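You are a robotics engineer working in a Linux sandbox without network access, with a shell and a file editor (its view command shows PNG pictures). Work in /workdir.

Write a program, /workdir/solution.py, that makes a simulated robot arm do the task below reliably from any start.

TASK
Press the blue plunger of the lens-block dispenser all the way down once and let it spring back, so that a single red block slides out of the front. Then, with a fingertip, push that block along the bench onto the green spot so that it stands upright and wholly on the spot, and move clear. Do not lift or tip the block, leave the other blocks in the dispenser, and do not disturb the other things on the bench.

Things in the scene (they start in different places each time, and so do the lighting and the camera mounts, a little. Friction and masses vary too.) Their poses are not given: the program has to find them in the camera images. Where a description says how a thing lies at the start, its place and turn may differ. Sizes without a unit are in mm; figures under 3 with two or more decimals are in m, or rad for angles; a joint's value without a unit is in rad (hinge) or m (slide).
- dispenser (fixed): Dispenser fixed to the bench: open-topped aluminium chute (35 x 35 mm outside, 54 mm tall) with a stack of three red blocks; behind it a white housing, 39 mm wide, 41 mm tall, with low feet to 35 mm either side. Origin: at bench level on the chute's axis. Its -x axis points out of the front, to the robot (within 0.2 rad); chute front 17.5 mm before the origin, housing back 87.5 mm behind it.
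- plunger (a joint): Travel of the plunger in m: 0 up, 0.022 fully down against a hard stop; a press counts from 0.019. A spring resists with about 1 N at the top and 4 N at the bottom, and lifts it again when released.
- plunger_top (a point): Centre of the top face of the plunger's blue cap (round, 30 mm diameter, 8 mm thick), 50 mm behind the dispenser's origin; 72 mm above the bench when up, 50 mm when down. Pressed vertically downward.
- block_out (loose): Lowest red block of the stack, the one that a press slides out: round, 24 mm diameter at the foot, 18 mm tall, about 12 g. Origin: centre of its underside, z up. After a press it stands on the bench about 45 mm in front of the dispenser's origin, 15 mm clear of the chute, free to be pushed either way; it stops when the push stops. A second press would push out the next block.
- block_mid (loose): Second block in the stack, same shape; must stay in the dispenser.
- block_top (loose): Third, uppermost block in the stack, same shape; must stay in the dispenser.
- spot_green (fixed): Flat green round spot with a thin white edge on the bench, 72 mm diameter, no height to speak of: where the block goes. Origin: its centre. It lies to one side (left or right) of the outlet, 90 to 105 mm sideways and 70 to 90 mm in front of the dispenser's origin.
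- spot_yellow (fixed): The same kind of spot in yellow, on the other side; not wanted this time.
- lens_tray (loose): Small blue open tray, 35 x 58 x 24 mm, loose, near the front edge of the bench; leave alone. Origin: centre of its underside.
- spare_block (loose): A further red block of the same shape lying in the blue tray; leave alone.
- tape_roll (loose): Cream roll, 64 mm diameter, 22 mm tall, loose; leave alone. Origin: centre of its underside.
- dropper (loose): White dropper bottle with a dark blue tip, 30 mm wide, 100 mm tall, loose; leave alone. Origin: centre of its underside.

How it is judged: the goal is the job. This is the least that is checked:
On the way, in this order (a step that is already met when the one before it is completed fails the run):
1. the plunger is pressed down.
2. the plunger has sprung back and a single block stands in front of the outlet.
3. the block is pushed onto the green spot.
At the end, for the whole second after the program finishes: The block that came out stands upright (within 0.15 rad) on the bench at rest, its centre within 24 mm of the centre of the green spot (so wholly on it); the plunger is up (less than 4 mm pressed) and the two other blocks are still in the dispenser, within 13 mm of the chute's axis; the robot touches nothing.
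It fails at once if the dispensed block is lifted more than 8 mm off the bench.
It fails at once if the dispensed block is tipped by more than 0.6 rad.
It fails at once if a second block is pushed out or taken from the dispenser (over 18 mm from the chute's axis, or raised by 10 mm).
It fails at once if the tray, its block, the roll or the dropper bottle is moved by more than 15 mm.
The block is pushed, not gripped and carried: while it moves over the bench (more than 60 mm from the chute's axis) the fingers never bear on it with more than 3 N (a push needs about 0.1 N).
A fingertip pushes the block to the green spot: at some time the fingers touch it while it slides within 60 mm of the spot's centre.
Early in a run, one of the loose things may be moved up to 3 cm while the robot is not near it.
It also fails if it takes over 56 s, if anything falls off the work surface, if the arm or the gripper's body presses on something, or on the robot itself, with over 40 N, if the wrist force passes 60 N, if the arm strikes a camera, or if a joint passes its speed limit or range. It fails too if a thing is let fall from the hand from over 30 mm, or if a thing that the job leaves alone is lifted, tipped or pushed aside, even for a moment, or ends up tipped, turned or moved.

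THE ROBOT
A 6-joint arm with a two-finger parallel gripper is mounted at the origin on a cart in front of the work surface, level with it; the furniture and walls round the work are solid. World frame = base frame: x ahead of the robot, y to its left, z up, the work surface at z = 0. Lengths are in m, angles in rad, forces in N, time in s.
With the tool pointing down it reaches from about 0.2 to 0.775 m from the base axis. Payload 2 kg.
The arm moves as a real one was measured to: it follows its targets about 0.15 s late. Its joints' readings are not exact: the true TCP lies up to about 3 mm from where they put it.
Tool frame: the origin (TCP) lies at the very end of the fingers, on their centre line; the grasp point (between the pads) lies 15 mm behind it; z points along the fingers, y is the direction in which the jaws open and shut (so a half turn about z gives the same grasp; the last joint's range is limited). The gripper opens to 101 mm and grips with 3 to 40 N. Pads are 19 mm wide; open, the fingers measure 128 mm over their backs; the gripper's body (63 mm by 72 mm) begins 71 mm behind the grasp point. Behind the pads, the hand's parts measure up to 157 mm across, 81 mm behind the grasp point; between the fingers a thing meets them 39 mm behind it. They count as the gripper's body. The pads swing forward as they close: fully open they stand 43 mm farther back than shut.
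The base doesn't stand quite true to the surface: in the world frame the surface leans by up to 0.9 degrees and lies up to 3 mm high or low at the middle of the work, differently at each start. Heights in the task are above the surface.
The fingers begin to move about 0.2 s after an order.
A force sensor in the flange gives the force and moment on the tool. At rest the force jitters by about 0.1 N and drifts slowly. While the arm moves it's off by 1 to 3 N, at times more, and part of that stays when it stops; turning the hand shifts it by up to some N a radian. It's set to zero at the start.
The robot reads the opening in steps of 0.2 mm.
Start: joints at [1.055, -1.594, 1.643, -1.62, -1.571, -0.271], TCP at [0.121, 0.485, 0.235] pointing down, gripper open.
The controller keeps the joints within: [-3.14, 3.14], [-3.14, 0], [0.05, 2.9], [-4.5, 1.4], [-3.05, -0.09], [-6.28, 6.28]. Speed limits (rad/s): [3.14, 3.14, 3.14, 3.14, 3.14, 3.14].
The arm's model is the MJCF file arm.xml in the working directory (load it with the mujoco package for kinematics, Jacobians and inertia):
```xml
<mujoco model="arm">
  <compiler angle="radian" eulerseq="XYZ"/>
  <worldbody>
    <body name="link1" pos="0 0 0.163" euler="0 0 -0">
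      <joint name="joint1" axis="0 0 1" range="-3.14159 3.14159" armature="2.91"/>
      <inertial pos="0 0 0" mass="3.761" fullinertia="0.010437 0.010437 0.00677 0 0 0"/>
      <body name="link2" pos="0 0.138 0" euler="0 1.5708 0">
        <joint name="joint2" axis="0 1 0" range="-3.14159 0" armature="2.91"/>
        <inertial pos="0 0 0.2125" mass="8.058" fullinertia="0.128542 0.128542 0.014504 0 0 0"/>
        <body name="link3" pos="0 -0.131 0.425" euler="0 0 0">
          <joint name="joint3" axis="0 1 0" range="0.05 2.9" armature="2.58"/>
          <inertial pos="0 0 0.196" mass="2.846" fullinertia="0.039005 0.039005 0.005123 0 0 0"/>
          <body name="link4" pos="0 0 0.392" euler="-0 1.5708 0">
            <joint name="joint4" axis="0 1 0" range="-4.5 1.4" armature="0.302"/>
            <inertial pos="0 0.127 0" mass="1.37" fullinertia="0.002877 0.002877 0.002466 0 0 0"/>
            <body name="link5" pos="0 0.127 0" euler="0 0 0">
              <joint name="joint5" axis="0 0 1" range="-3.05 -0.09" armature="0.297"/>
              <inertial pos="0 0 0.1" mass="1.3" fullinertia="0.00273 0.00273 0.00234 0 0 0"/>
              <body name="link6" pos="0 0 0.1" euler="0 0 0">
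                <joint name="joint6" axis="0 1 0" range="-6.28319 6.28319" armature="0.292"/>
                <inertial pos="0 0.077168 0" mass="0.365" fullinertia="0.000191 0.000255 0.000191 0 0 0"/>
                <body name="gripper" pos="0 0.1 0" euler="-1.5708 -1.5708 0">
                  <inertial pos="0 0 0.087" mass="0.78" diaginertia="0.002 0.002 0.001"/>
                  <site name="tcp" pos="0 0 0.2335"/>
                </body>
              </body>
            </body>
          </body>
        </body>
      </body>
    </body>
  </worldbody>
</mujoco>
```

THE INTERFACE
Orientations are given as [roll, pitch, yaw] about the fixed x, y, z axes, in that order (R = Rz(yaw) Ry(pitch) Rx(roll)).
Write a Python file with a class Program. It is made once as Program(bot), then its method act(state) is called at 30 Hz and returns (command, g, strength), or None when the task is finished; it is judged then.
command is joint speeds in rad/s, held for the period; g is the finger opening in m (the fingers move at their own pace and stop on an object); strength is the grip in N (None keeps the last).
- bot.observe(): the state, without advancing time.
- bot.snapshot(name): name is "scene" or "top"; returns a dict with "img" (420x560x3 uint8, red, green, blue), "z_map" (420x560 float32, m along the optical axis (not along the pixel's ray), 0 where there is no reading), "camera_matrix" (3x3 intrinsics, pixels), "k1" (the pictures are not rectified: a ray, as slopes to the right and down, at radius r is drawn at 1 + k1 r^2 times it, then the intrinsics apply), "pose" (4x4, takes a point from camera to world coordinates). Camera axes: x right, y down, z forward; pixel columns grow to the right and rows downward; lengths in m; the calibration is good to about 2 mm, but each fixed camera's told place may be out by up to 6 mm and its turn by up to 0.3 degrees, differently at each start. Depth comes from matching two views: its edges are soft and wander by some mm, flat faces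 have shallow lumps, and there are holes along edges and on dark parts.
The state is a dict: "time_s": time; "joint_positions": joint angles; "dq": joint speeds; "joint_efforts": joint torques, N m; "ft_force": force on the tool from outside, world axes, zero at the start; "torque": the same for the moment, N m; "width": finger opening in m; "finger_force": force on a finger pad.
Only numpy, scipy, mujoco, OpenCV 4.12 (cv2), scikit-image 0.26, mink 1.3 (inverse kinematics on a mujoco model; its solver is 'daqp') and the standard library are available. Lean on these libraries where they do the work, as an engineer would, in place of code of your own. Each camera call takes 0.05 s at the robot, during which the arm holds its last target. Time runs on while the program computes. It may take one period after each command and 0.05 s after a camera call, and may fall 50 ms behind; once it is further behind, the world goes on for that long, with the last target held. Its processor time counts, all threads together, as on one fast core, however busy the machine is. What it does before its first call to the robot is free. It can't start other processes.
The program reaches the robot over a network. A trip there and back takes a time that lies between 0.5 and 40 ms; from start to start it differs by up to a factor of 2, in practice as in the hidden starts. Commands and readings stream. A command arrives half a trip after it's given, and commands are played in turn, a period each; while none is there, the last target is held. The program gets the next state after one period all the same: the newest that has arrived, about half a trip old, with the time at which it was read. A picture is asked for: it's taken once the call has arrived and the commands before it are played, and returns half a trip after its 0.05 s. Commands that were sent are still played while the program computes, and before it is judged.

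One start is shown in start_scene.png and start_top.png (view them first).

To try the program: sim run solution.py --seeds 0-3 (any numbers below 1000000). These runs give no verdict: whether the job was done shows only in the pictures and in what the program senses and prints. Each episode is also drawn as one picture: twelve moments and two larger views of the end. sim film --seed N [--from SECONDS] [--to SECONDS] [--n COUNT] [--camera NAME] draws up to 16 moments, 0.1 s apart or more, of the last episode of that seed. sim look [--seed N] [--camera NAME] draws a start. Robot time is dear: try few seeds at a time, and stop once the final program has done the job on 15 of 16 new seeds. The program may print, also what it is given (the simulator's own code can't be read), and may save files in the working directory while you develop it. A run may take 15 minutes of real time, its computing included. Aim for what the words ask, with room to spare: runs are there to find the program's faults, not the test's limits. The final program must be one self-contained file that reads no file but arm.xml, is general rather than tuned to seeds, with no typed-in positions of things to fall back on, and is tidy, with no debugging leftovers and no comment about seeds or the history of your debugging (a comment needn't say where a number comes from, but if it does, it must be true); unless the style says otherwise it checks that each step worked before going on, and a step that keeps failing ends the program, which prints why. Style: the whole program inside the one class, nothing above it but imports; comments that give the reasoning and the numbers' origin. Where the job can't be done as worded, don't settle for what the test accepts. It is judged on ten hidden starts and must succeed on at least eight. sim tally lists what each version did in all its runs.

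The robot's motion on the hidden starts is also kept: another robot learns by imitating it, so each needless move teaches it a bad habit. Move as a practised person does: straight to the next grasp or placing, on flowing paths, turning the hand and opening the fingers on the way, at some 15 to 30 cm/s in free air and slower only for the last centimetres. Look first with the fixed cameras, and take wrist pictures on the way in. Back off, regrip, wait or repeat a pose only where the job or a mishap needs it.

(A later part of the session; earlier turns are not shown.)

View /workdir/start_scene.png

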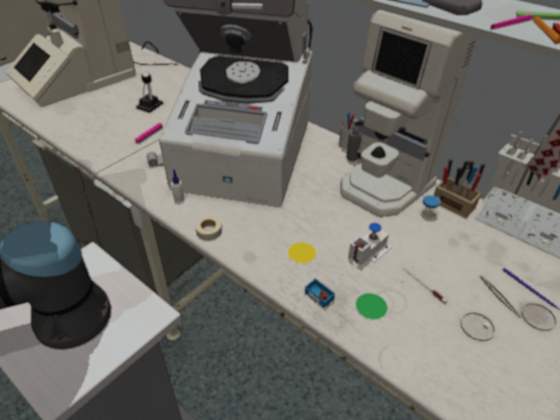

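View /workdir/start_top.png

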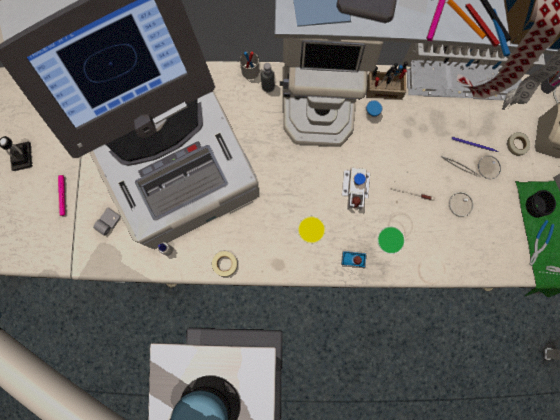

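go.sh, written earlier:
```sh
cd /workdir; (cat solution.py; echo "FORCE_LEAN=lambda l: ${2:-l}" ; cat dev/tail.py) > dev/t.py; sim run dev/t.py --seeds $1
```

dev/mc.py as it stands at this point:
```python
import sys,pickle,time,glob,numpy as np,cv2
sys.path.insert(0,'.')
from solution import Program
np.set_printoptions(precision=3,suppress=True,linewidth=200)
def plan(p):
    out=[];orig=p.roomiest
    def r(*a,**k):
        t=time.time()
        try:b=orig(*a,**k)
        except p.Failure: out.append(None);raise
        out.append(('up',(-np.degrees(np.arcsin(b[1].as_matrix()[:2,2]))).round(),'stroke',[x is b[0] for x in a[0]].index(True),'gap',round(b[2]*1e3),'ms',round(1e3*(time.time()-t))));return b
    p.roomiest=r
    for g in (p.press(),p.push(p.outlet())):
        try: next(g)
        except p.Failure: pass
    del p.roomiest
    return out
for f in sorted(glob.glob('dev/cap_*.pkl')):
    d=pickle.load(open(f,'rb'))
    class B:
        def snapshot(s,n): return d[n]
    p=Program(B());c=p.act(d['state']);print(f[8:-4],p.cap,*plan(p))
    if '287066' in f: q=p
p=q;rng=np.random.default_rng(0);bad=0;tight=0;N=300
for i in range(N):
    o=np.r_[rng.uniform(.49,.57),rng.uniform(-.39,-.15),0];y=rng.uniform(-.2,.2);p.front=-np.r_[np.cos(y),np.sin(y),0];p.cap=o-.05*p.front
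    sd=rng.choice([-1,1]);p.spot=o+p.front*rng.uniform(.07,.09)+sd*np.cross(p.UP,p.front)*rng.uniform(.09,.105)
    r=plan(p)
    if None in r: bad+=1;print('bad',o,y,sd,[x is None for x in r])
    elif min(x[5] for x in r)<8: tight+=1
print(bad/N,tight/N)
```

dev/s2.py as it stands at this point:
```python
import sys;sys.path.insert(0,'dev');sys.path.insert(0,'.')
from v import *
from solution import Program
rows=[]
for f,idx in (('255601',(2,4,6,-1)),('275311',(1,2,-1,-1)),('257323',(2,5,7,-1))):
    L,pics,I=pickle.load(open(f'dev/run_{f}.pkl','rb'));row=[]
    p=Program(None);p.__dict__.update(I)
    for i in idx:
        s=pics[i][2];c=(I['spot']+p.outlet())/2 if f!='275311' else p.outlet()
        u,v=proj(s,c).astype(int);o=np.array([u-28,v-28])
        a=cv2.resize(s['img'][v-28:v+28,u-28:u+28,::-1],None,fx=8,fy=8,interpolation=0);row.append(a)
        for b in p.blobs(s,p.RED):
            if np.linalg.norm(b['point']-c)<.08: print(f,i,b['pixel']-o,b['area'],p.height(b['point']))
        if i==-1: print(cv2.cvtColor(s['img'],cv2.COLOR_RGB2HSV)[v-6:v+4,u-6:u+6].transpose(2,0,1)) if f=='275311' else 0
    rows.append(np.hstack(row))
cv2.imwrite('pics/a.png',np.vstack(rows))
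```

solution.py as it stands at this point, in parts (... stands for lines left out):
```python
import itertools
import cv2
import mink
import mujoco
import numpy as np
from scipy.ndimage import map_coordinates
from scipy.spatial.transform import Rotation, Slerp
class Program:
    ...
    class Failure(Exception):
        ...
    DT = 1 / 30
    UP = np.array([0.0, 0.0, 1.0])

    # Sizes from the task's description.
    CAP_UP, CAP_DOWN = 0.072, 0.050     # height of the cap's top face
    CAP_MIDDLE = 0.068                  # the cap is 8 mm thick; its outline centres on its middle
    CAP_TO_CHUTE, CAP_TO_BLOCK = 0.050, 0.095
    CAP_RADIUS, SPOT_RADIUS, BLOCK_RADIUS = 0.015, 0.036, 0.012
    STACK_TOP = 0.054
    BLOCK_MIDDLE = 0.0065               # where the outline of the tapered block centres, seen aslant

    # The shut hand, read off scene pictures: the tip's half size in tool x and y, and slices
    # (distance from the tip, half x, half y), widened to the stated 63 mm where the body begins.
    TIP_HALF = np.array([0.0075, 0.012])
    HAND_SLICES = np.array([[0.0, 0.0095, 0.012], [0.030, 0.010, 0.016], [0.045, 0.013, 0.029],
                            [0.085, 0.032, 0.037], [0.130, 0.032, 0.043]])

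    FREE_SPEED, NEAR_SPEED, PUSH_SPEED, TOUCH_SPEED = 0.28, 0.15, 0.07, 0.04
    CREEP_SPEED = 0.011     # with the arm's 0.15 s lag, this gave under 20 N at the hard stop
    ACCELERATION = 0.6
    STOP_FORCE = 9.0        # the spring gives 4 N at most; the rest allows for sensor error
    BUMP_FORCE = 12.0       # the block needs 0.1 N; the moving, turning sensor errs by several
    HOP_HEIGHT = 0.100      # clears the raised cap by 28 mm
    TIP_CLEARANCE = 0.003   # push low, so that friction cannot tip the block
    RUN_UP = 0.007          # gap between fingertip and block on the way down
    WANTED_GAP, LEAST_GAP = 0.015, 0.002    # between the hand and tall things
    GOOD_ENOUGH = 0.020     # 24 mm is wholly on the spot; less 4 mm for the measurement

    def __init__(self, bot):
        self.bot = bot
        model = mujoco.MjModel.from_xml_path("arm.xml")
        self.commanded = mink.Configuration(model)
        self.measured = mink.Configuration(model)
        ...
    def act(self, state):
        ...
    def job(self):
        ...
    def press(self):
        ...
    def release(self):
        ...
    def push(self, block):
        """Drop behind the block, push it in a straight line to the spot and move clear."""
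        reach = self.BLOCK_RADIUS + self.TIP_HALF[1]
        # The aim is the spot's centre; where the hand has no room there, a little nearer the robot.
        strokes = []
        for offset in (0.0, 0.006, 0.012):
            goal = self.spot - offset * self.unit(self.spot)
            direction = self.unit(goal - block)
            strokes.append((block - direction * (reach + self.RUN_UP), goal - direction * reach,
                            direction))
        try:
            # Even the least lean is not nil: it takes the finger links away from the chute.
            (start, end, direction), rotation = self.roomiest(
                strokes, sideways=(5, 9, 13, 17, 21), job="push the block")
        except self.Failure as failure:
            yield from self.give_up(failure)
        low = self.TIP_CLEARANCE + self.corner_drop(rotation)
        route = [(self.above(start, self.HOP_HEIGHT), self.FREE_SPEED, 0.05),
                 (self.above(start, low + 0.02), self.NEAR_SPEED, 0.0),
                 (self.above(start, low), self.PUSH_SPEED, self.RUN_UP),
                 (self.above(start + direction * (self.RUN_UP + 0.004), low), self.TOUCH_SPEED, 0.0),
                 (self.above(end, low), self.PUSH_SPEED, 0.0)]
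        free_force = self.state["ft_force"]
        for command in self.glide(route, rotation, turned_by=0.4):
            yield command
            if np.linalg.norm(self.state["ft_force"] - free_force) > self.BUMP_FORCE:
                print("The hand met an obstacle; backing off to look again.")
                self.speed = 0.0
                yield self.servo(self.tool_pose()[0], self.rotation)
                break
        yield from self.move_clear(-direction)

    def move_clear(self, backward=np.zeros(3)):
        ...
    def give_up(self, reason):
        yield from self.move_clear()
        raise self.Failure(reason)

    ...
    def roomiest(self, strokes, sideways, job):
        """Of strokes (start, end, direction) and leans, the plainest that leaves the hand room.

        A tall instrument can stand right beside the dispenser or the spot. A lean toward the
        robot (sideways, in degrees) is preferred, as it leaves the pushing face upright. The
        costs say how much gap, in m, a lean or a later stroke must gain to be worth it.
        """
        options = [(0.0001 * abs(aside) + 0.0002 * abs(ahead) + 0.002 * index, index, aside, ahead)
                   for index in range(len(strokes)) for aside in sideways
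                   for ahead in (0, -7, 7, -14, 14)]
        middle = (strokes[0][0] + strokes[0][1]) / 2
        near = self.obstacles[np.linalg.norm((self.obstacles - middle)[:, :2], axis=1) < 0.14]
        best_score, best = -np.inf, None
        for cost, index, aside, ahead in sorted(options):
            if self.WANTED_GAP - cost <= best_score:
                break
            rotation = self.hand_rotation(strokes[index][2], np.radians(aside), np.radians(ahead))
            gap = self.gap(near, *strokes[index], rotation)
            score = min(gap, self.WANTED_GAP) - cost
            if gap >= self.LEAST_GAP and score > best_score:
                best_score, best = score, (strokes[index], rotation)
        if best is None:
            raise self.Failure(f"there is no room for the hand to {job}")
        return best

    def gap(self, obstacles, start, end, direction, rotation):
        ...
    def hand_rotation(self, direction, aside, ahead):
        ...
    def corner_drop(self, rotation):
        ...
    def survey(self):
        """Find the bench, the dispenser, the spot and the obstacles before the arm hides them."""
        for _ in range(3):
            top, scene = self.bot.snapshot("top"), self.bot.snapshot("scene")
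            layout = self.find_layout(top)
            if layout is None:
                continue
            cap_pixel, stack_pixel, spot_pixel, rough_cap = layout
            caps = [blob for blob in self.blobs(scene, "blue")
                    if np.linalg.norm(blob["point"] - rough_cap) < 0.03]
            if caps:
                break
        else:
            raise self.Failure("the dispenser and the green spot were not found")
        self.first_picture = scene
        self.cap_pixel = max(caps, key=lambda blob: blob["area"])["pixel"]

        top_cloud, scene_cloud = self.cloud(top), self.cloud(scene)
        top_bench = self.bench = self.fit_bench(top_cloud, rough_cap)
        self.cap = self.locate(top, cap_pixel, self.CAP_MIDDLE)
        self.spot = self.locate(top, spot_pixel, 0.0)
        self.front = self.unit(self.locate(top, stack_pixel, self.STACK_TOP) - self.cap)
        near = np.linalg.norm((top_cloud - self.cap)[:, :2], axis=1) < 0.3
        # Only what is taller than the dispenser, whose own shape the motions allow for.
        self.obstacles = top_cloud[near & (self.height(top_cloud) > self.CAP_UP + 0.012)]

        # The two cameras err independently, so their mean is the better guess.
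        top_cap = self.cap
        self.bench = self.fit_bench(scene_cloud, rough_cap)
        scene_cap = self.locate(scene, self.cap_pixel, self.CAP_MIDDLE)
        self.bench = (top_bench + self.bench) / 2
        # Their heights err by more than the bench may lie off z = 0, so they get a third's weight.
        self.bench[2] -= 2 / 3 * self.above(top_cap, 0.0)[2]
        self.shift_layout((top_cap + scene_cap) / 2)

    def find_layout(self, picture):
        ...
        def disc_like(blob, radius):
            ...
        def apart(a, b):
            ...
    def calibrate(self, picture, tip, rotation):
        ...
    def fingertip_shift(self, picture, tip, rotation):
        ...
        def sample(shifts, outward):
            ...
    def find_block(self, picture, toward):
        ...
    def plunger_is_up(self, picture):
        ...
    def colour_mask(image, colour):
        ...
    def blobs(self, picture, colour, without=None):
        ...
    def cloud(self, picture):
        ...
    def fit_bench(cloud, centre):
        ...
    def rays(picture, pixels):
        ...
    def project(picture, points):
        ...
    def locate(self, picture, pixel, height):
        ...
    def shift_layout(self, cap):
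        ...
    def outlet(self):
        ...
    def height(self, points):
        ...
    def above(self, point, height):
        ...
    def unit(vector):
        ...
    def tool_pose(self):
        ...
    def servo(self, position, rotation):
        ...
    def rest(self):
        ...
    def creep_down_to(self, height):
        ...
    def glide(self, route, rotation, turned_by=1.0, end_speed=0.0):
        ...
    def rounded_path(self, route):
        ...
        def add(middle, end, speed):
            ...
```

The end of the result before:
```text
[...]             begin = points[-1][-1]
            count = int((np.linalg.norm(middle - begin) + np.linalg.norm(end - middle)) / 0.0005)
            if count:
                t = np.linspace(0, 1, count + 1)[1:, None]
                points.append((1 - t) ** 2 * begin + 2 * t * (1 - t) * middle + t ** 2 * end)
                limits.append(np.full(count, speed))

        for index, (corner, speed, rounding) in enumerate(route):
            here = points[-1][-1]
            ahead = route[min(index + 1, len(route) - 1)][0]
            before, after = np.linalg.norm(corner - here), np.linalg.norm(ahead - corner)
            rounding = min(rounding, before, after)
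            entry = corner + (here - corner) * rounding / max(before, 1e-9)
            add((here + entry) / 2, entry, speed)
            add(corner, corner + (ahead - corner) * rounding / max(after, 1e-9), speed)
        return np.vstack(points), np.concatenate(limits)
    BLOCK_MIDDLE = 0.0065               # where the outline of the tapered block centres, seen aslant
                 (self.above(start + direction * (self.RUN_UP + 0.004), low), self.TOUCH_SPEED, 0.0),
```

```bash
cd /workdir; python - <<'E'
import sys,pickle,glob,numpy as np,itertools
sys.path[:0]=['.','dev']
from solution import Program
np.set_printoptions(precision=3,suppress=True,linewidth=200)
L,pics,I=pickle.load(open('dev/run_278209.pkl','rb'));p=Program(None);p.__dict__.update(I)
ch=p.cap+.05*p.front;lf=np.cross(p.UP,p.front)
k=[x[1] for x in pics][4]
for r in L[k+18:k+45:2]: print(r[0].round(2),'front/left/h',np.array([(r[4:7]-ch)@p.front,(r[4:7]-ch)@lf,p.height(r[4:7])]),r[7:10])
for f in sorted(glob.glob('dev/run_*.pkl')):
    L,pics,I=pickle.load(open(f,'rb'));ks=[x[1] for x in pics]
    if len(ks)==5: F=L[ks[3]:,7:10];print(f,np.linalg.norm(F-np.median(F,0),axis=1).max().round(1))
L,pics,I=pickle.load(open('dev/run_287066.pkl','rb'));p.__dict__.update(I)
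b=p.find_block(pics[3][2],p.outlet());print(b)
ob=p.obstacles[np.linalg.norm((p.obstacles-b)[:,:2],axis=1)<.14];d=np.linalg.norm((ob-b)[:,:2],axis=1);print(np.c_[ob-b,d][np.argsort(d)[:8]])
for turn in (0,.2,.4,.55):
  d=p.unit(p.spot-b);a=np.arctan2(d[1],d[0])+turn;d=np.r_[np.cos(a),np.sin(a),0]
  for ru in(.007,.003):
    print(turn,ru,max((round(p.gap(ob,b-d*(.024+ru),b,d,p.hand_rotation(d,np.radians(s),np.radians(h))),4),-s,-h) for s in range(5,40,4) for h in range(-14,30,7)))
E
```

```text
11.25 front/left/h [0.043 0.031 0.086] [2.398 1.078 0.627]
11.32 front/left/h [0.039 0.025 0.082] [2.644 0.681 1.055]
11.38 front/left/h [0.036 0.021 0.076] [2.38  0.787 1.092]
11.45 front/left/h [0.034 0.018 0.068] [2.868 1.316 0.117]
11.52 front/left/h [0.033 0.016 0.058] [2.368 0.993 0.088]
11.58 front/left/h [0.032 0.015 0.048] [-3.687  4.439  7.963]
11.65 front/left/h [0.032 0.015 0.038] [-4.107  5.01   7.669]
11.72 front/left/h [0.032 0.015 0.031] [-4.99   5.376  8.663]
11.78 front/left/h [0.032 0.014 0.025] [-1.01   3.289  2.058]
11.85 front/left/h [0.033 0.014 0.026] [ 0.596  1.233 -1.702]
11.92 front/left/h [0.032 0.014 0.029] [-0.147  0.782 -1.999]
11.98 front/left/h [0.031 0.012 0.031] [ 0.628  0.642 -1.85 ]
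12.05 front/left/h [0.03  0.009 0.035] [ 1.019  1.073 -2.263]
12.12 front/left/h [0.029 0.007 0.039] [ 0.493 -3.02  -5.513]
dev/run_242184.pkl 1.9
dev/run_244522.pkl 2.0
dev/run_252000.pkl 1.8
dev/run_255601.pkl 1.9
dev/run_257323.pkl 2.3
dev/run_267480.pkl 1.8
dev/run_272668.pkl 2.1
dev/run_275311.pkl 2.1
dev/run_291709.pkl 2.2
[ 0.518 -0.156 -0.002]
[[0.014 0.045 0.094 0.047]
 [0.012 0.046 0.155 0.048]
 [0.02  0.044 0.117 0.048]
 [0.018 0.044 0.102 0.048]
 [0.016 0.046 0.159 0.048]
 [0.012 0.047 0.133 0.049]
 [0.02  0.045 0.164 0.049]
 [0.011 0.049 0.111 0.05 ]]
0 0.007 (np.float64(0.0049), -5, -28)
0 0.003 (np.float64(0.0089), -5, -28)
0.2 0.007 (np.float64(0.0049), -5, -28)
0.2 0.003 (np.float64(0.0089), -5, -28)
0.4 0.007 (np.float64(0.0046), -5, -28)
0.4 0.003 (np.float64(0.0082), -5, -28)
0.55 0.007 (np.float64(0.0093), -37, 0)
0.55 0.003 (np.float64(0.0112), -37, 0)
```

```bash
cd /workdir; python - <<'E'
s=open('solution.py').read()
def rep(a,b):
    global s
    assert a in s,a
    s=s.replace(a,b)
rep("    STACK_TOP = 0.054\n    BLOCK_MIDDLE = 0.0065               # where the outline of the tapered block centres, seen aslant\n",
"    CHUTE_HALF, STACK_TOP = 0.0175, 0.054\n    BLOCK_MIDDLE = 0.0065               # estimated centre of its tapered outline, seen aslant\n")
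rep("    WANTED_GAP, LEAST_GAP = 0.015, 0.002    # between the hand and tall things\n",
"""    WANTED_GAP = 0.015      # from the hand to tall things, whose edges wander in the depth map
    CHUTE_GAP = 0.006       # to the chute, whose place is known better
    LEAST_GAP = 0.002
""")
rep("for ahead in (0, -7, 7, -14, 14)]","for ahead in (0, -7, 7, -14, 14, 21, 28)]")
rep('''        best_score, best = -np.inf, None
        for cost, index, aside, ahead in sorted(options):
            if self.WANTED_GAP - cost <= best_score:
                break
''','''        grid = np.linspace(-self.CHUTE_HALF, self.CHUTE_HALF, 8)
        left = np.cross(self.UP, self.front)
        chute = self.cap + self.STACK_TOP * self.UP + np.array(
            [(self.CAP_TO_CHUTE + x) * self.front + y * left for x in grid for y in grid])
        least, best = np.inf, None
        for cost, index, aside, ahead in sorted(options):
            if cost >= least:
                break
''')
rep('''            gap = self.gap(near, *strokes[index], rotation)
            score = min(gap, self.WANTED_GAP) - cost
            if gap >= self.LEAST_GAP and score > best_score:
                best_score, best = score, (strokes[index], rotation)
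''','''            gaps = np.array([self.gap(things, *strokes[index], rotation) for things in (near, chute)])
            cost += ([self.WANTED_GAP, self.CHUTE_GAP] - gaps).clip(0).sum()
            if gaps.min() >= self.LEAST_GAP and cost < least:
                least, best = cost, (strokes[index], rotation)
'''.replace("gaps = np.array([self.gap(things, *strokes[index], rotation) for things in (near, chute)])","gaps = np.array([self.gap(points, *strokes[index], rotation)\n                             for points in (near, chute)])"))
rep('''        route = [(self.above(start, self.HOP_HEIGHT)''','''        touching = start + direction * (self.RUN_UP + 0.004)
        route = [(self.above(start, self.HOP_HEIGHT)''')
rep("self.above(start + direction * (self.RUN_UP + 0.004), low)","self.above(touching, low)")
rep("turned_by=0.4)","turned_by=0.35)")
rep('''                break
        yield from self.move_clear(-direction)''','''                yield from self.move_clear()
                return
        yield from self.move_clear(-direction)''')
rep("# Only what is taller than the dispenser, whose own shape the motions allow for.","# Only what is taller than the dispenser, whose own shape is known from the task.")
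open('solution.py','w').write(s)
E
awk 'length>100' solution.py; sed -i "s/'gap',round(b\[2\]\*1e3)/'gap',round(p.gap(p.obstacles,*b[0],b[1])*1e3)/" dev/mc.py; python dev/mc.py | cut -c1-200
F='drawn|bench err|^[0-9] run'
(bash dev/go.sh 10 l 0 0 -0.0105; bash dev/go.sh 13) 2>&1 | grep -vE "$F"; sim film --seed 13 --from 6 --to 11 --n 16
```

```text
0 [ 0.609 -0.218 -0.   ] ('up', array([-0., -0.]), 'stroke', 0, 'gap', 30, 'ms', 2) ('up', array([-5., -2.]), 'stroke', 0, 'gap', 30, 'ms', 2)
1 [ 0.596 -0.234  0.   ] ('up', array([-0., -0.]), 'stroke', 0, 'gap', 54, 'ms', 2) ('up', array([-13.,  -1.]), 'stroke', 0, 'gap', 16, 'ms', 2)
2 [ 0.59  -0.236 -0.002] ('up', array([-0.,  0.]), 'stroke', 0, 'gap', 68, 'ms', 2) ('up', array([-5.,  1.]), 'stroke', 0, 'gap', 78, 'ms', 1)
228527 [ 0.546 -0.31  -0.001] ('up', array([-0., -0.]), 'stroke', 0, 'gap', 109, 'ms', 1) ('up', array([-5., -1.]), 'stroke', 0, 'gap', 95, 'ms', 1)
235124 [ 0.605 -0.286  0.001] ('up', array([-0.,  0.]), 'stroke', 0, 'gap', 28, 'ms', 1) ('up', array([-4.,  3.]), 'stroke', 0, 'gap', 80, 'ms', 1)
241643 [ 0.548 -0.236  0.001] ('up', array([-0., -0.]), 'stroke', 0, 'gap', 85, 'ms', 2) ('up', array([-4., -3.]), 'stroke', 0, 'gap', 114, 'ms', 1)
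242184 [ 0.582 -0.243  0.001] ('up', array([-0., -0.]), 'stroke', 0, 'gap', 62, 'ms', 2) ('up', array([-5., -1.]), 'stroke', 0, 'gap', 35, 'ms', 2)
244310 [ 0.544 -0.334 -0.001] ('up', array([-0.,  0.]), 'stroke', 0, 'gap', 89, 'ms', 1) ('up', array([-4.,  3.]), 'stroke', 0, 'gap', 138, 'ms', 1)
244522 [ 0.579 -0.244 -0.001] ('up', array([-0.,  0.]), 'stroke', 0, 'gap', 60, 'ms', 1) ('up', array([-5.,  2.]), 'stroke', 0, 'gap', 54, 'ms', 1)
249887 [ 0.573 -0.259  0.   ] ('up', array([-0., -0.]), 'stroke', 0, 'gap', 73, 'ms', 2) ('up', array([-5., -1.]), 'stroke', 0, 'gap', 58, 'ms', 1)
250897 [ 0.556 -0.342  0.003] ('up', array([-0., -0.]), 'stroke', 0, 'gap', 100, 'ms', 1) ('up', array([-5., -1.]), 'stroke', 0, 'gap', 114, 'ms', 1)
251185 [ 0.557 -0.384 -0.001] ('up', array([-0.,  0.]), 'stroke', 0, 'gap', 92, 'ms', 1) ('up', array([-5.,  2.]), 'stroke', 0, 'gap', 172, 'ms', 1)
252000 [ 0.572 -0.181  0.001] ('up', array([-0.,  0.]), 'stroke', 0, 'gap', 30, 'ms', 2) ('up', array([-5.,  2.]), 'stroke', 0, 'gap', 18, 'ms', 2)
257264 [ 0.583 -0.206 -0.002] ('up', array([-0., -0.]), 'stroke', 0, 'gap', 53, 'ms', 2) ('up', array([-5., -2.]), 'stroke', 0, 'gap', 50, 'ms', 1)
260597 [ 0.559 -0.296 -0.001] ('up', array([-0.,  0.]), 'stroke', 0, 'gap', 75, 'ms', 1) ('up', array([-5.,  2.]), 'stroke', 0, 'gap', 126, 'ms', 5)
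267480 [ 0.555 -0.378  0.   ] ('up', array([-0., -0.]), 'stroke', 0, 'gap', 109, 'ms', 1) ('up', array([-5., -1.]), 'stroke', 0, 'gap', 165, 'ms', 1)
268983 [ 0.555 -0.255  0.002] ('up', array([-0.,  0.]), 'stroke', 0, 'gap', 82, 'ms', 1) ('up', array([-5.,  2.]), 'stroke', 0, 'gap', 82, 'ms', 1)
272668 [ 0.544 -0.356 -0.001] ('up', array([-0.,  0.]), 'stroke', 0, 'gap', 102, 'ms', 1) ('up', array([-5.,  2.]), 'stroke', 0, 'gap', 174, 'ms', 1)
273769 [ 0.575 -0.25   0.001] ('up', array([-0., -0.]), 'stroke', 0, 'gap', 74, 'ms', 1) ('up', array([-5., -1.]), 'stroke', 0, 'gap', 52, 'ms', 1)
278209 [ 0.571 -0.387 -0.   ] ('up', array([-0.,  0.]), 'stroke', 0, 'gap', 87, 'ms', 1) ('up', array([-5.,  2.]), 'stroke', 0, 'gap', 166, 'ms', 2)
285833 [ 0.606 -0.297 -0.002] ('up', array([-0., -0.]), 'stroke', 0, 'gap', 37, 'ms', 1) ('up', array([-4., -2.]), 'stroke', 0, 'gap', 90, 'ms', 1)
287066 [ 0.618 -0.159 -0.   ] ('up', array([-0.,  0.]), 'stroke', 0, 'gap', 30, 'ms', 2) None
292657 [ 0.579 -0.201  0.004] ('up', array([-0., -0.]), 'stroke', 0, 'gap', 62, 'ms', 2) ('up', array([-5., -1.]), 'stroke', 0, 'gap', 28, 'ms', 2)
3 [ 0.588 -0.23   0.002] ('up', array([-0.,  0.]), 'stroke', 0, 'gap', 57, 'ms', 2) ('up', array([-4.,  3.]), 'stroke', 0, 'gap', 31, 'ms', 2)
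bad [ 0.569 -0.159  0.   ] -0.19880954523959865 -1 [False, True]
0.0033333333333333335 0.0033333333333333335
seed 10: ran (12.58 s)
  peaks (forces smoothed over 0.04 s; joint_speed as a share of its limit): {'wrist_N': 16.1, 'joint_speed': 0.28}
  printed:
    press the plunger up [-0.  0.] stroke 0 gap 86 dir [-0.39 -0.92  0.  ]
    block off: along 1.9 left 6.5
    push the block up [-5.  2.] stroke 0 gap 180 dir [-0.39 -0.92 -0.  ]
    block off: along -66.2 left 11.3
    Stopped: there is no room for the hand to push the block
    /workdir/dev/run_278209.pkl
seed 13: ran (11.32 s)
  peaks (forces smoothed over 0.04 s; joint_speed as a share of its limit): {'wrist_N': 16.2, 'joint_speed': 0.39}
  printed:
    press the plunger up [-0.  0.] stroke 0 gap 31 dir [-0.43 -0.9   0.  ]
    block off: along 1.7 left 1.6
    push the block up [-21. -13.] stroke 0 gap 3 dir [-0.42 -0.91 -0.  ]
    block off: along 2.5 left 1.9
    Done: the block stands 3 mm from the spot's centre.
    /workdir/dev/run_287066.pkl
picture: /workdir/pics/part_1_13.png
```

View /workdir/pics/part_1_13.png

```bash
cd /workdir; python - <<'E'
import sys,pickle,glob,numpy as np,itertools
sys.path[:0]=['.','dev']
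from solution import Program
np.set_printoptions(precision=3,suppress=True,linewidth=200)
L,pics,I=pickle.load(open('dev/run_287066.pkl','rb'));k=pics[3][1]
print(L[k:k+60:3,[0,4,5,6,7,8,9,10]]); print(np.sort(L[:,10])[-3:])
L,pics,I=pickle.load(open('dev/run_278209.pkl','rb'));p=Program(None);p.__dict__.update(I)
b=p.find_block(pics[4][2],p.spot);ch=p.cap+.05*p.front;lf=np.cross(p.UP,p.front);print((b-ch)@p.front,(b-ch)@lf)
g=np.linspace(-.0175,.0175,8);C=ch+[0,0,.054]+np.array([x*p.front+y*lf for x in g for y in g])
for off in(-.012,-.006,0,.006,.012):
  goal=p.spot-off*p.unit(p.spot);d=p.unit(goal-b)
  print(off,max((round(p.gap(C,b-d*.031,goal,d,p.hand_rotation(d,np.radians(s),np.radians(h))),4),-s,-h) for s in (5,9,13,17,21) for h in range(-14,30,7)))
E
```

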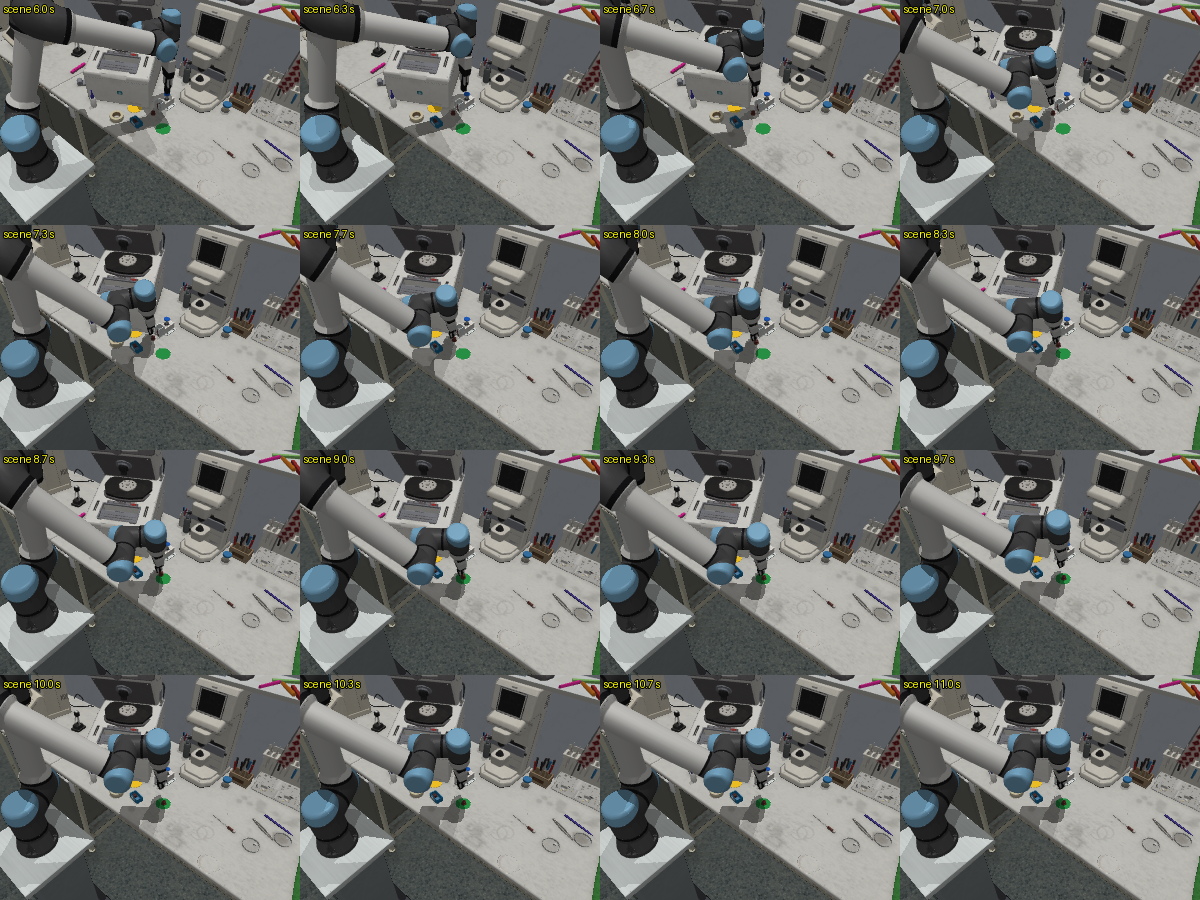

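```text
[[ 6.217  0.607 -0.155  0.093  4.247  1.251  1.461  0.035]
 [ 6.367  0.594 -0.15   0.097  4.571  1.458  0.289  0.   ]
 [ 6.467  0.585 -0.147  0.097  5.383  2.063  0.035  0.   ]
 [ 6.567  0.57  -0.142  0.096  5.337  2.18   0.5    0.   ]
 [ 6.667  0.556 -0.137  0.092  2.688  1.205  0.189  0.   ]
 [ 6.767  0.544 -0.133  0.084  1.871  0.752  0.459  0.   ]
 [ 6.867  0.536 -0.13   0.071  0.688  0.386  0.482  0.   ]
 [ 6.967  0.533 -0.129  0.055  0.577  0.27   0.06   0.   ]
 [ 7.067  0.532 -0.128  0.041  1.89  -0.063  0.305  0.001]
 [ 7.167  0.531 -0.128  0.03   1.698  1.496  0.772  0.   ]
 [ 7.267  0.531 -0.128  0.022  1.625  0.926  1.132  0.001]
 [ 7.367  0.531 -0.128  0.015  2.004  1.119  1.069  0.   ]
 [ 7.467  0.53  -0.13   0.01   2.036  1.274  1.059  0.   ]
 [ 7.567  0.528 -0.134  0.008  1.919  1.38   1.142  0.   ]
 [ 7.667  0.526 -0.138  0.008  2.226  1.764  1.29   0.   ]
 [ 7.767  0.524 -0.144  0.007  2.75   1.539  1.198  0.   ]
 [ 7.867  0.521 -0.15   0.007  2.072  2.292  0.963  0.   ]
 [ 7.967  0.518 -0.156  0.007  2.344  1.313  0.912  0.   ]
 [ 8.067  0.515 -0.162  0.007  2.084  1.372  0.908  0.   ]
 [ 8.167  0.512 -0.169  0.007  2.803  1.718  0.549  0.   ]]
[0.01  0.035 0.042]
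0.04372601657622242 0.0431420548715656
-0.012 (np.float64(0.0078), -21, 0)
-0.006 (np.float64(0.0052), -21, 0)
0 (np.float64(0.0017), -21, -7)
0.006 (np.float64(0.0001), -21, -7)
0.012 (np.float64(0.0), -5, 14)
```

```bash
cd /workdir; python - <<'E'
s=open('solution.py').read()
a='''        # The aim is the spot's centre; where the hand has no room there, a little nearer the robot.
        strokes = []
        for offset in (0.0, 0.006, 0.012):'''
assert a in s
s=s.replace(a,'''        # The aim is the spot's centre or, if the hand needs the room, a little nearer or farther.
        strokes = []
        for offset in (0.0, 0.006, -0.006, 0.012):''')
open('solution.py','w').write(s)
E
python dev/mc.py | tail -2; bash dev/go.sh 10 l 0 0 -0.0105 | grep -vE 'drawn|bench'; sim run solution.py --seeds 100-107
```

```text
bad [ 0.569 -0.159  0.   ] -0.19880954523959865 -1 [False, True]
0.0033333333333333335 0.0033333333333333335
seed 10: ran (15.4 s)
  peaks (forces smoothed over 0.04 s; joint_speed as a share of its limit): {'wrist_N': 16.1, 'joint_speed': 0.28}
  printed:
    press the plunger up [-0.  0.] stroke 0 gap 86 dir [-0.39 -0.92  0.  ]
    block off: along 1.9 left 6.5
    push the block up [-5.  2.] stroke 0 gap 180 dir [-0.39 -0.92 -0.  ]
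    block off: along -66.2 left 11.3
    push the block up [-11.   6.] stroke 2 gap 186 dir [-0.47 -0.88  0.  ]
    block off: along 0.6 left 4.6
    Done: the block stands 5 mm from the spot's centre.
    /workdir/dev/run_278209.pkl
1 run
seed 100: ran (11.52 s)
  peaks (forces smoothed over 0.04 s; joint_speed as a share of its limit): {'wrist_N': 18.35, 'joint_speed': 0.41}
  printed:
    Done: the block stands 0 mm from the spot's centre.
seed 101: ran (11.72 s)
  peaks (forces smoothed over 0.04 s; joint_speed as a share of its limit): {'wrist_N': 13.31, 'joint_speed': 0.26}
  printed:
    Done: the block stands 2 mm from the spot's centre.
seed 102: ran (12.02 s)
  peaks (forces smoothed over 0.04 s; joint_speed as a share of its limit): {'wrist_N': 14.42, 'joint_speed': 0.26}
  printed:
    Done: the block stands 3 mm from the spot's centre.
seed 103: ran (11.78 s)
  peaks (forces smoothed over 0.04 s; joint_speed as a share of its limit): {'wrist_N': 13.1, 'joint_speed': 0.29}
  printed:
    Done: the block stands 3 mm from the spot's centre.
seed 104: ran (11.08 s)
  peaks (forces smoothed over 0.04 s; joint_speed as a share of its limit): {'wrist_N': 19.12, 'joint_speed': 0.25}
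  printed:
    Done: the block stands 3 mm from the spot's centre.
seed 105: ran (11.32 s)
  peaks (forces smoothed over 0.04 s; joint_speed as a share of its limit): {'wrist_N': 14.26, 'joint_speed': 0.32}
  printed:
    Done: the block stands 4 mm from the spot's centre.
seed 106: ran (11.58 s)
  peaks (forces smoothed over 0.04 s; joint_speed as a share of its limit): {'wrist_N': 17.55, 'joint_speed': 0.27}
  printed:
    Done: the block stands 3 mm from the spot's centre.
seed 107: ran (11.35 s)
  peaks (forces smoothed over 0.04 s; joint_speed as a share of its limit): {'wrist_N': 18.36, 'joint_speed': 0.26}
  printed:
    Done: the block stands 4 mm from the spot's centre.
seed 100 drawn, picture: /workdir/pics/film_59_100.png
seed 101 drawn, picture: /workdir/pics/film_59_101.png
seed 102 drawn, picture: /workdir/pics/film_59_102.png
seed 103 drawn, picture: /workdir/pics/film_59_103.png
seed 104 drawn, picture: /workdir/pics/film_59_104.png
seed 105 drawn, picture: /workdir/pics/film_59_105.png
seed 106 drawn, picture: /workdir/pics/film_59_106.png
seed 107 drawn, picture: /workdir/pics/film_59_107.png
8 run
```

```bash
cd /workdir; sim run solution.py --seeds 108-115 | grep -v drawn; python - <<'E'
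import cv2,glob,numpy as np
T=[]
for s in range(100,116):
    im=cv2.imread(sorted(glob.glob(f'pics/film_*_{s}.png'))[-1])
    a=cv2.resize(im[675+170:675+380,600+190:600+500],None,fx=1.5,fy=1.5,interpolation=cv2.INTER_CUBIC);cv2.putText(a,str(s),(5,20),0,.7,(0,255,255),2);T.append(a)
cv2.imwrite('pics/a.png',np.vstack([np.hstack(T[i:i+4]) for i in range(0,16,4)]))
T=[]
for s in range(100,116):
    im=cv2.imread(sorted(glob.glob(f'pics/film_*_{s}.png'))[-1])
    a=im[85:190,95:250];b=im[450+85:450+190,900+95:900+250]
    T.append(cv2.resize(np.hstack([a,b]),None,fx=2,fy=2,interpolation=cv2.INTER_CUBIC))
T+=[T[0]*0]*2
cv2.imwrite('pics/b.png',np.vstack([np.hstack(T[i:i+3]) for i in range(0,18,3)]))
E
```

View /workdir/pics/a.png

View /workdir/pics/b.png

```text
seed 108: ran (11.35 s)
  peaks (forces smoothed over 0.04 s; joint_speed as a share of its limit): {'wrist_N': 13.32, 'joint_speed': 0.26}
  printed:
    Done: the block stands 3 mm from the spot's centre.
seed 109: ran (10.85 s)
  peaks (forces smoothed over 0.04 s; joint_speed as a share of its limit): {'wrist_N': 14.08, 'joint_speed': 0.34}
  printed:
    Done: the block stands 3 mm from the spot's centre.
seed 110: ran (11.02 s)
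  peaks (forces smoothed over 0.04 s; joint_speed as a share of its limit): {'wrist_N': 15.77, 'joint_speed': 0.24}
  printed:
    Done: the block stands 4 mm from the spot's centre.
seed 111: ran (11.35 s)
  peaks (forces smoothed over 0.04 s; joint_speed as a share of its limit): {'wrist_N': 15.03, 'joint_speed': 0.26}
  printed:
    Done: the block stands 1 mm from the spot's centre.
seed 112: ran (11.72 s)
  peaks (forces smoothed over 0.04 s; joint_speed as a share of its limit): {'wrist_N': 13.67, 'joint_speed': 0.27}
  printed:
    Done: the block stands 5 mm from the spot's centre.
seed 113: ran (11.38 s)
  peaks (forces smoothed over 0.04 s; joint_speed as a share of its limit): {'wrist_N': 15.76, 'joint_speed': 0.26}
  printed:
    Done: the block stands 3 mm from the spot's centre.
seed 114: ran (11.42 s)
  peaks (forces smoothed over 0.04 s; joint_speed as a share of its limit): {'wrist_N': 13.53, 'joint_speed': 0.26}
  printed:
    Done: the block stands 5 mm from the spot's centre.
seed 115: ran (11.82 s)
  peaks (forces smoothed over 0.04 s; joint_speed as a share of its limit): {'wrist_N': 16.31, 'joint_speed': 0.27}
  printed:
    Done: the block stands 3 mm from the spot's centre.
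8 run
```

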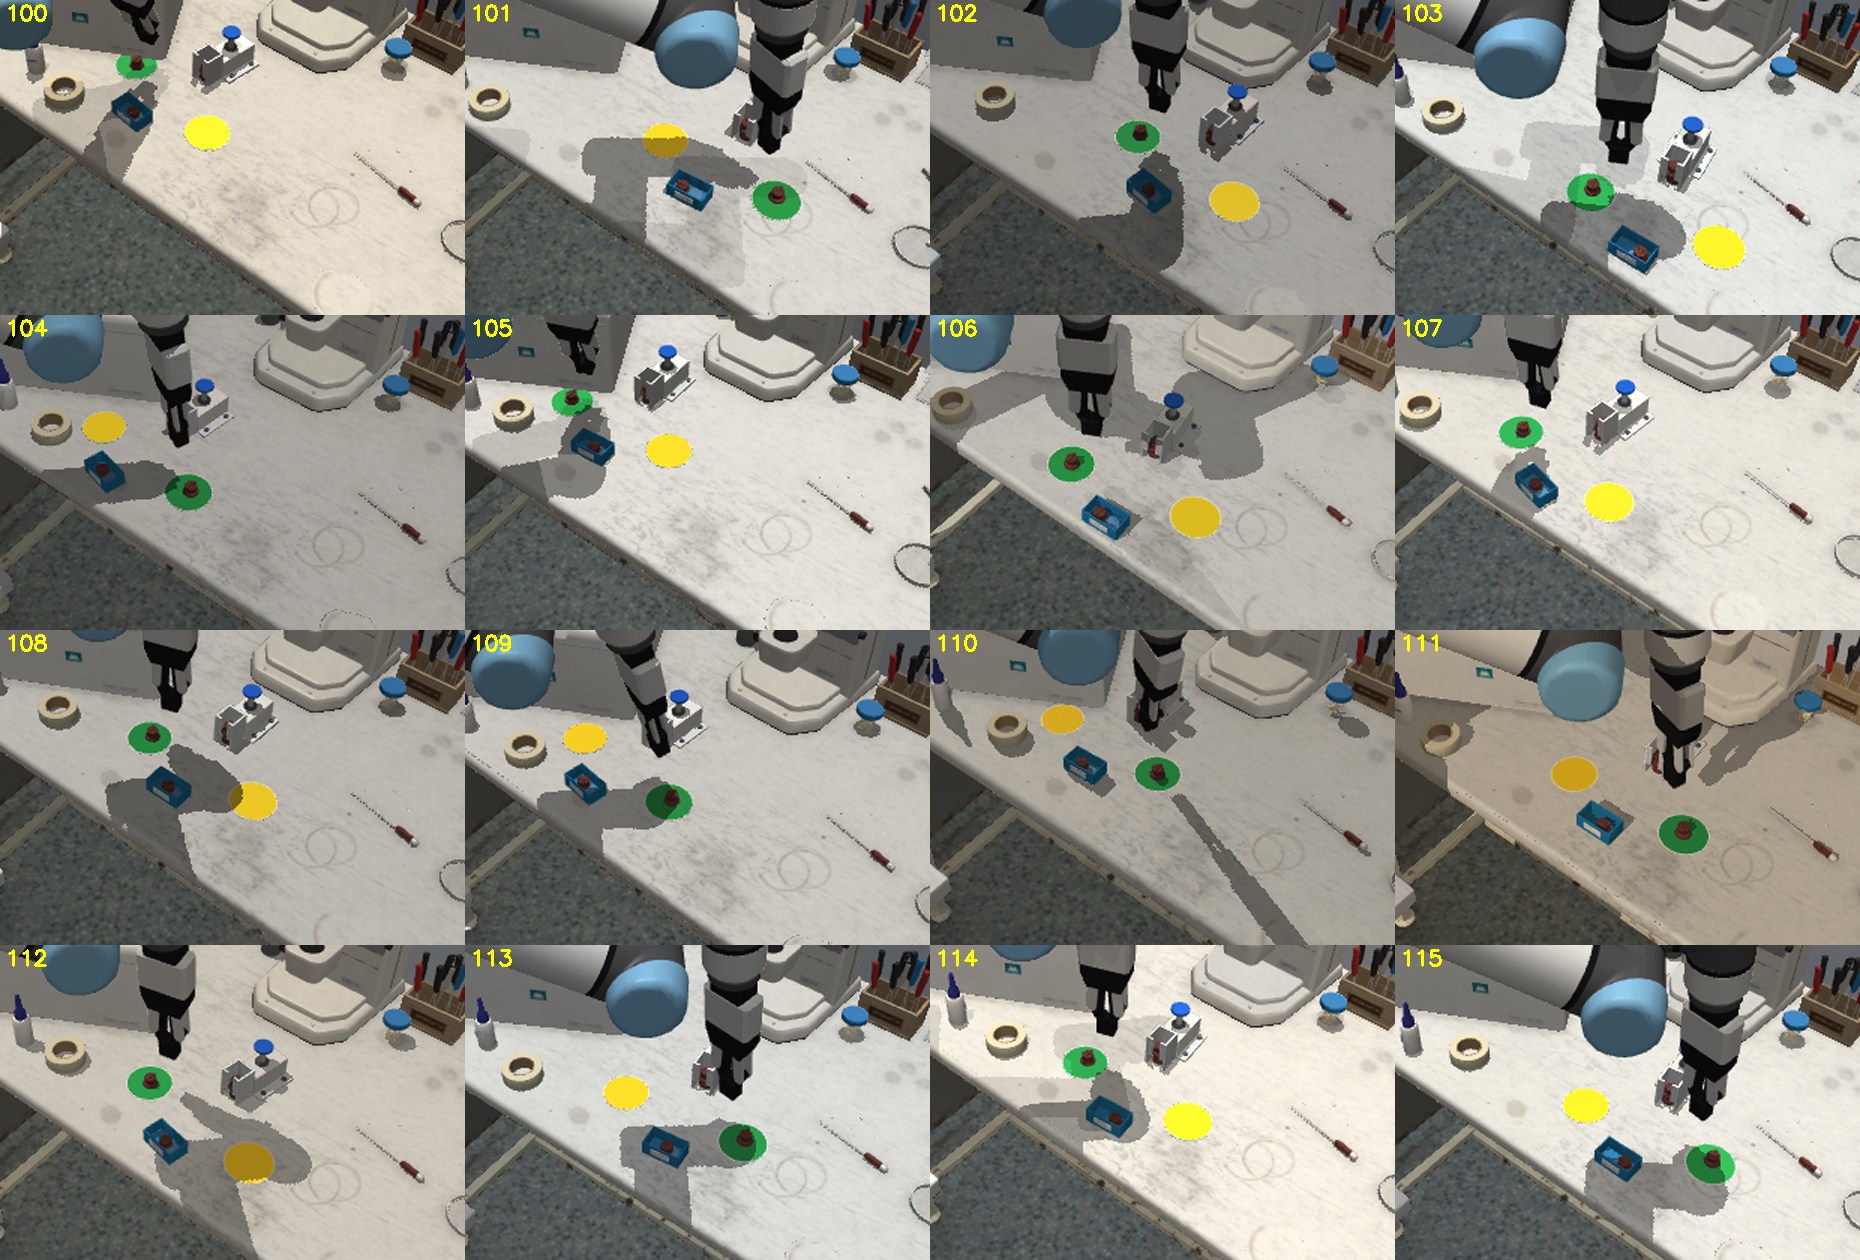

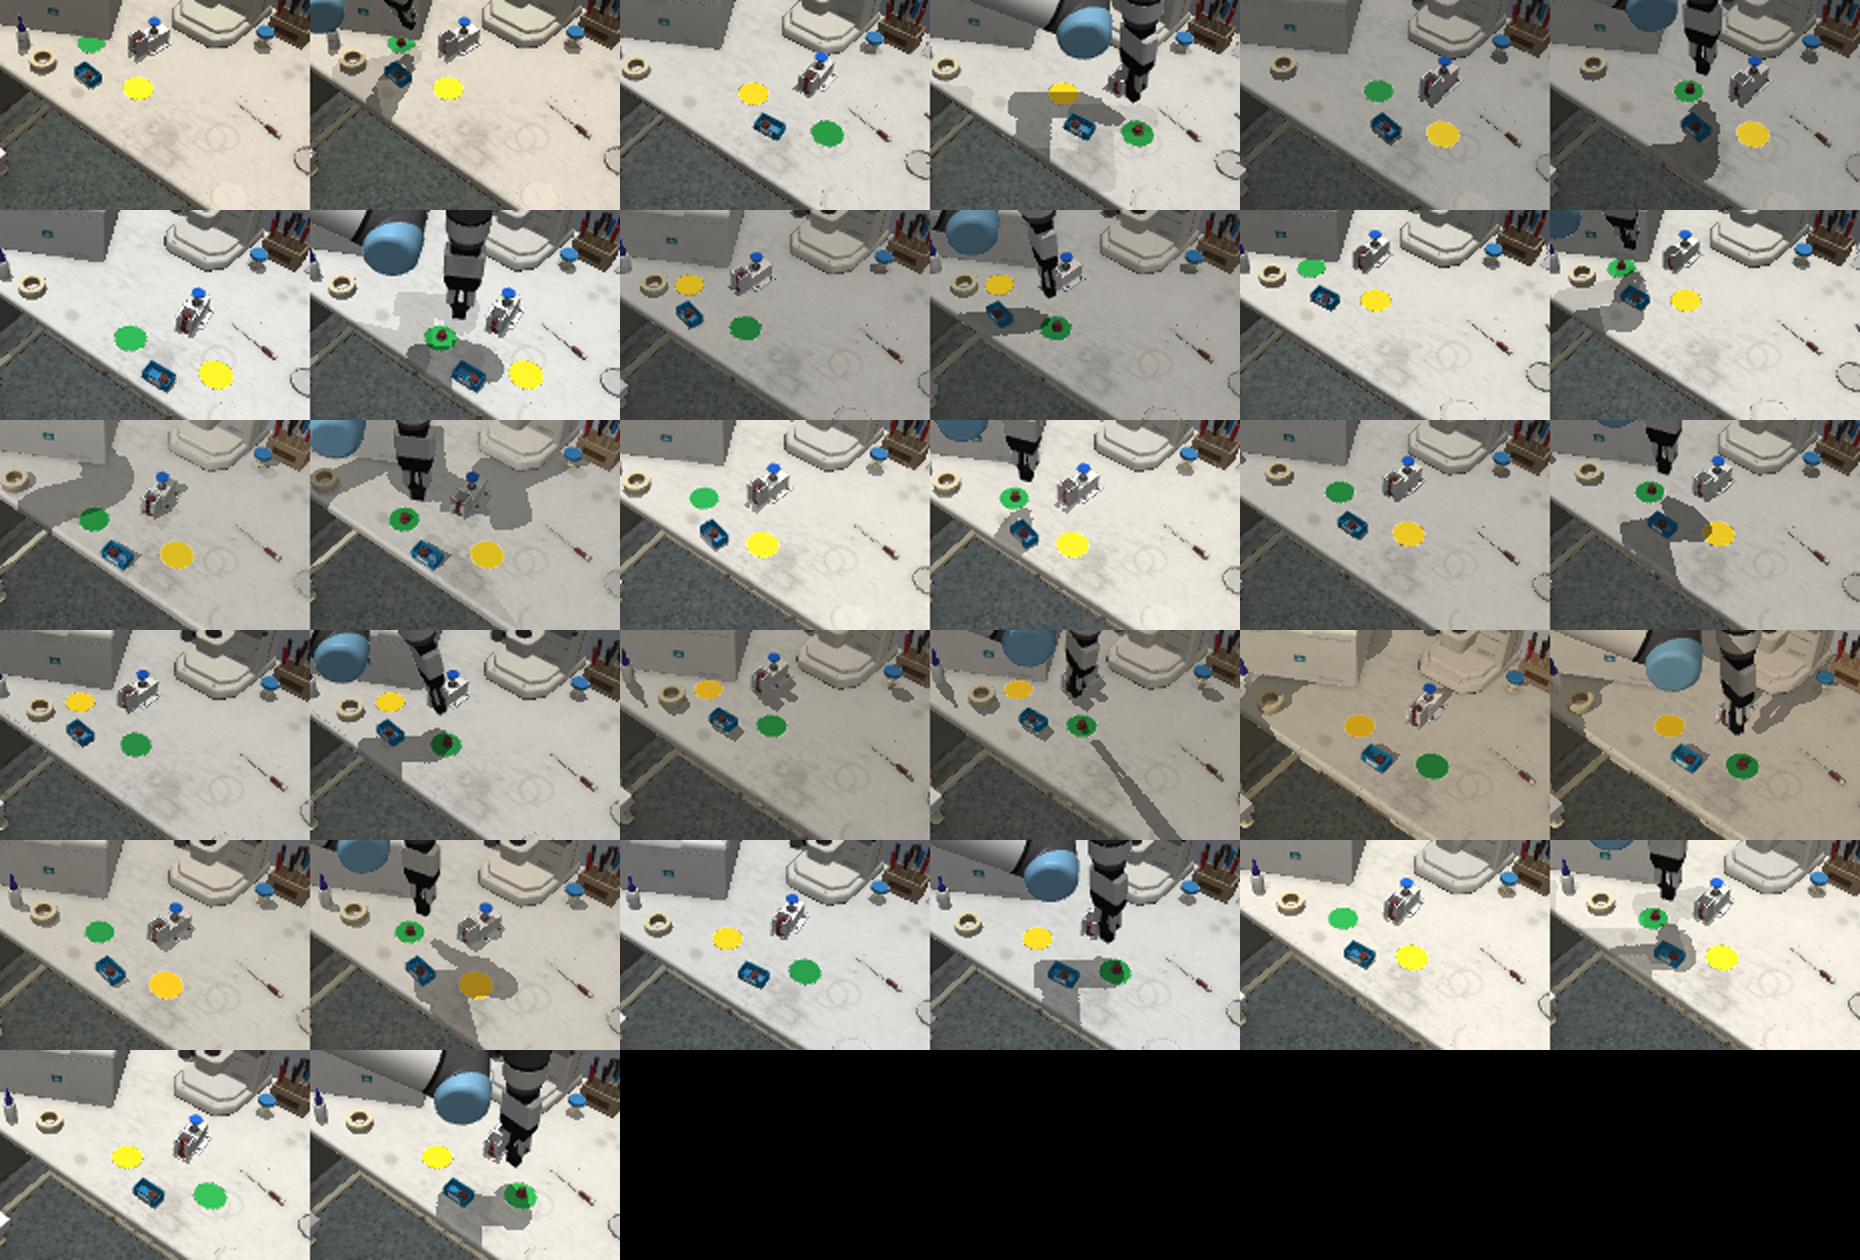

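```bash
cd /workdir; sim tally | tail -8; grep -niE 'seed|debug|pickle|open\(' solution.py; grep -nE '^[^ ]' solution.py; wc -l solution.py; sed -n '/def survey/,/def find_layout/p' solution.py
```

```text
version 13, dev/t.py: 1 runs, on seeds 25; peak wrist force 16 N, highest fall 1 mm, largest shift of a thing to be left alone 0 mm
version 14, dev/t.py: 1 runs, on seeds 18; peak wrist force 14 N, highest fall 2 mm, largest shift of a thing to be left alone 0 mm
version 15, dev/t.py: 1 runs, on seeds 10; peak wrist force 16 N, highest fall 4 mm, largest shift of a thing to be left alone 0 mm
version 16, dev/t.py: 1 runs, on seeds 13; peak wrist force 16 N, highest fall 1 mm, largest shift of a thing to be left alone 0 mm
version 17, dev/t.py: 1 runs, on seeds 10; peak wrist force 16 N, highest fall 4 mm, largest shift of a thing to be left alone 0 mm
version 18, dev/t.py: 1 runs, on seeds 13; peak wrist force 16 N, highest fall 1 mm, largest shift of a thing to be left alone 0 mm
version 19, dev/t.py: 1 runs, on seeds 10; peak wrist force 16 N, highest fall 4 mm, largest shift of a thing to be left alone 0 mm
version 20, solution.py as it stands: 16 runs, on seeds 100-115; peak wrist force 19 N, highest fall 4 mm, largest shift of a thing to be left alone 0 mm
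1:import itertools
3:import cv2
4:import mink
5:import mujoco
6:import numpy as np
7:from scipy.ndimage import map_coordinates
8:from scipy.spatial.transform import Rotation, Slerp
11:class Program:
557 solution.py
    def survey(self):
        """Find the bench, the dispenser, the spot and the obstacles before the arm hides them."""
        for _ in range(3):
            top, scene = self.bot.snapshot("top"), self.bot.snapshot("scene")
            layout = self.find_layout(top)
            if layout is None:
                continue
            cap_pixel, stack_pixel, spot_pixel, rough_cap = layout
            caps = [blob for blob in self.blobs(scene, "blue")
                    if np.linalg.norm(blob["point"] - rough_cap) < 0.03]
            if caps:
                break
        else:
            raise self.Failure("the dispenser and the green spot were not found")
        self.first_picture = scene
        self.cap_pixel = max(caps, key=lambda blob: blob["area"])["pixel"]

        top_cloud, scene_cloud = self.cloud(top), self.cloud(scene)
        top_bench = self.bench = self.fit_bench(top_cloud, rough_cap)
        self.cap = self.locate(top, cap_pixel, self.CAP_MIDDLE)
        self.spot = self.locate(top, spot_pixel, 0.0)
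        self.front = self.unit(self.locate(top, stack_pixel, self.STACK_TOP) - self.cap)
        near = np.linalg.norm((top_cloud - self.cap)[:, :2], axis=1) < 0.3
        # Only what is taller than the dispenser, whose own shape is known from the task.
        self.obstacles = top_cloud[near & (self.height(top_cloud) > self.CAP_UP + 0.012)]

        # The two cameras err independently, so their mean is the better guess.
        top_cap = self.cap
        self.bench = self.fit_bench(scene_cloud, rough_cap)
        scene_cap = self.locate(scene, self.cap_pixel, self.CAP_MIDDLE)
        self.bench = (top_bench + self.bench) / 2
        # Their heights err by more than the bench may lie off z = 0, so they get a third's weight.
        self.bench[2] -= 2 / 3 * self.above(top_cap, 0.0)[2]
        self.shift_layout((top_cap + scene_cap) / 2)

    def find_layout(self, picture):
```

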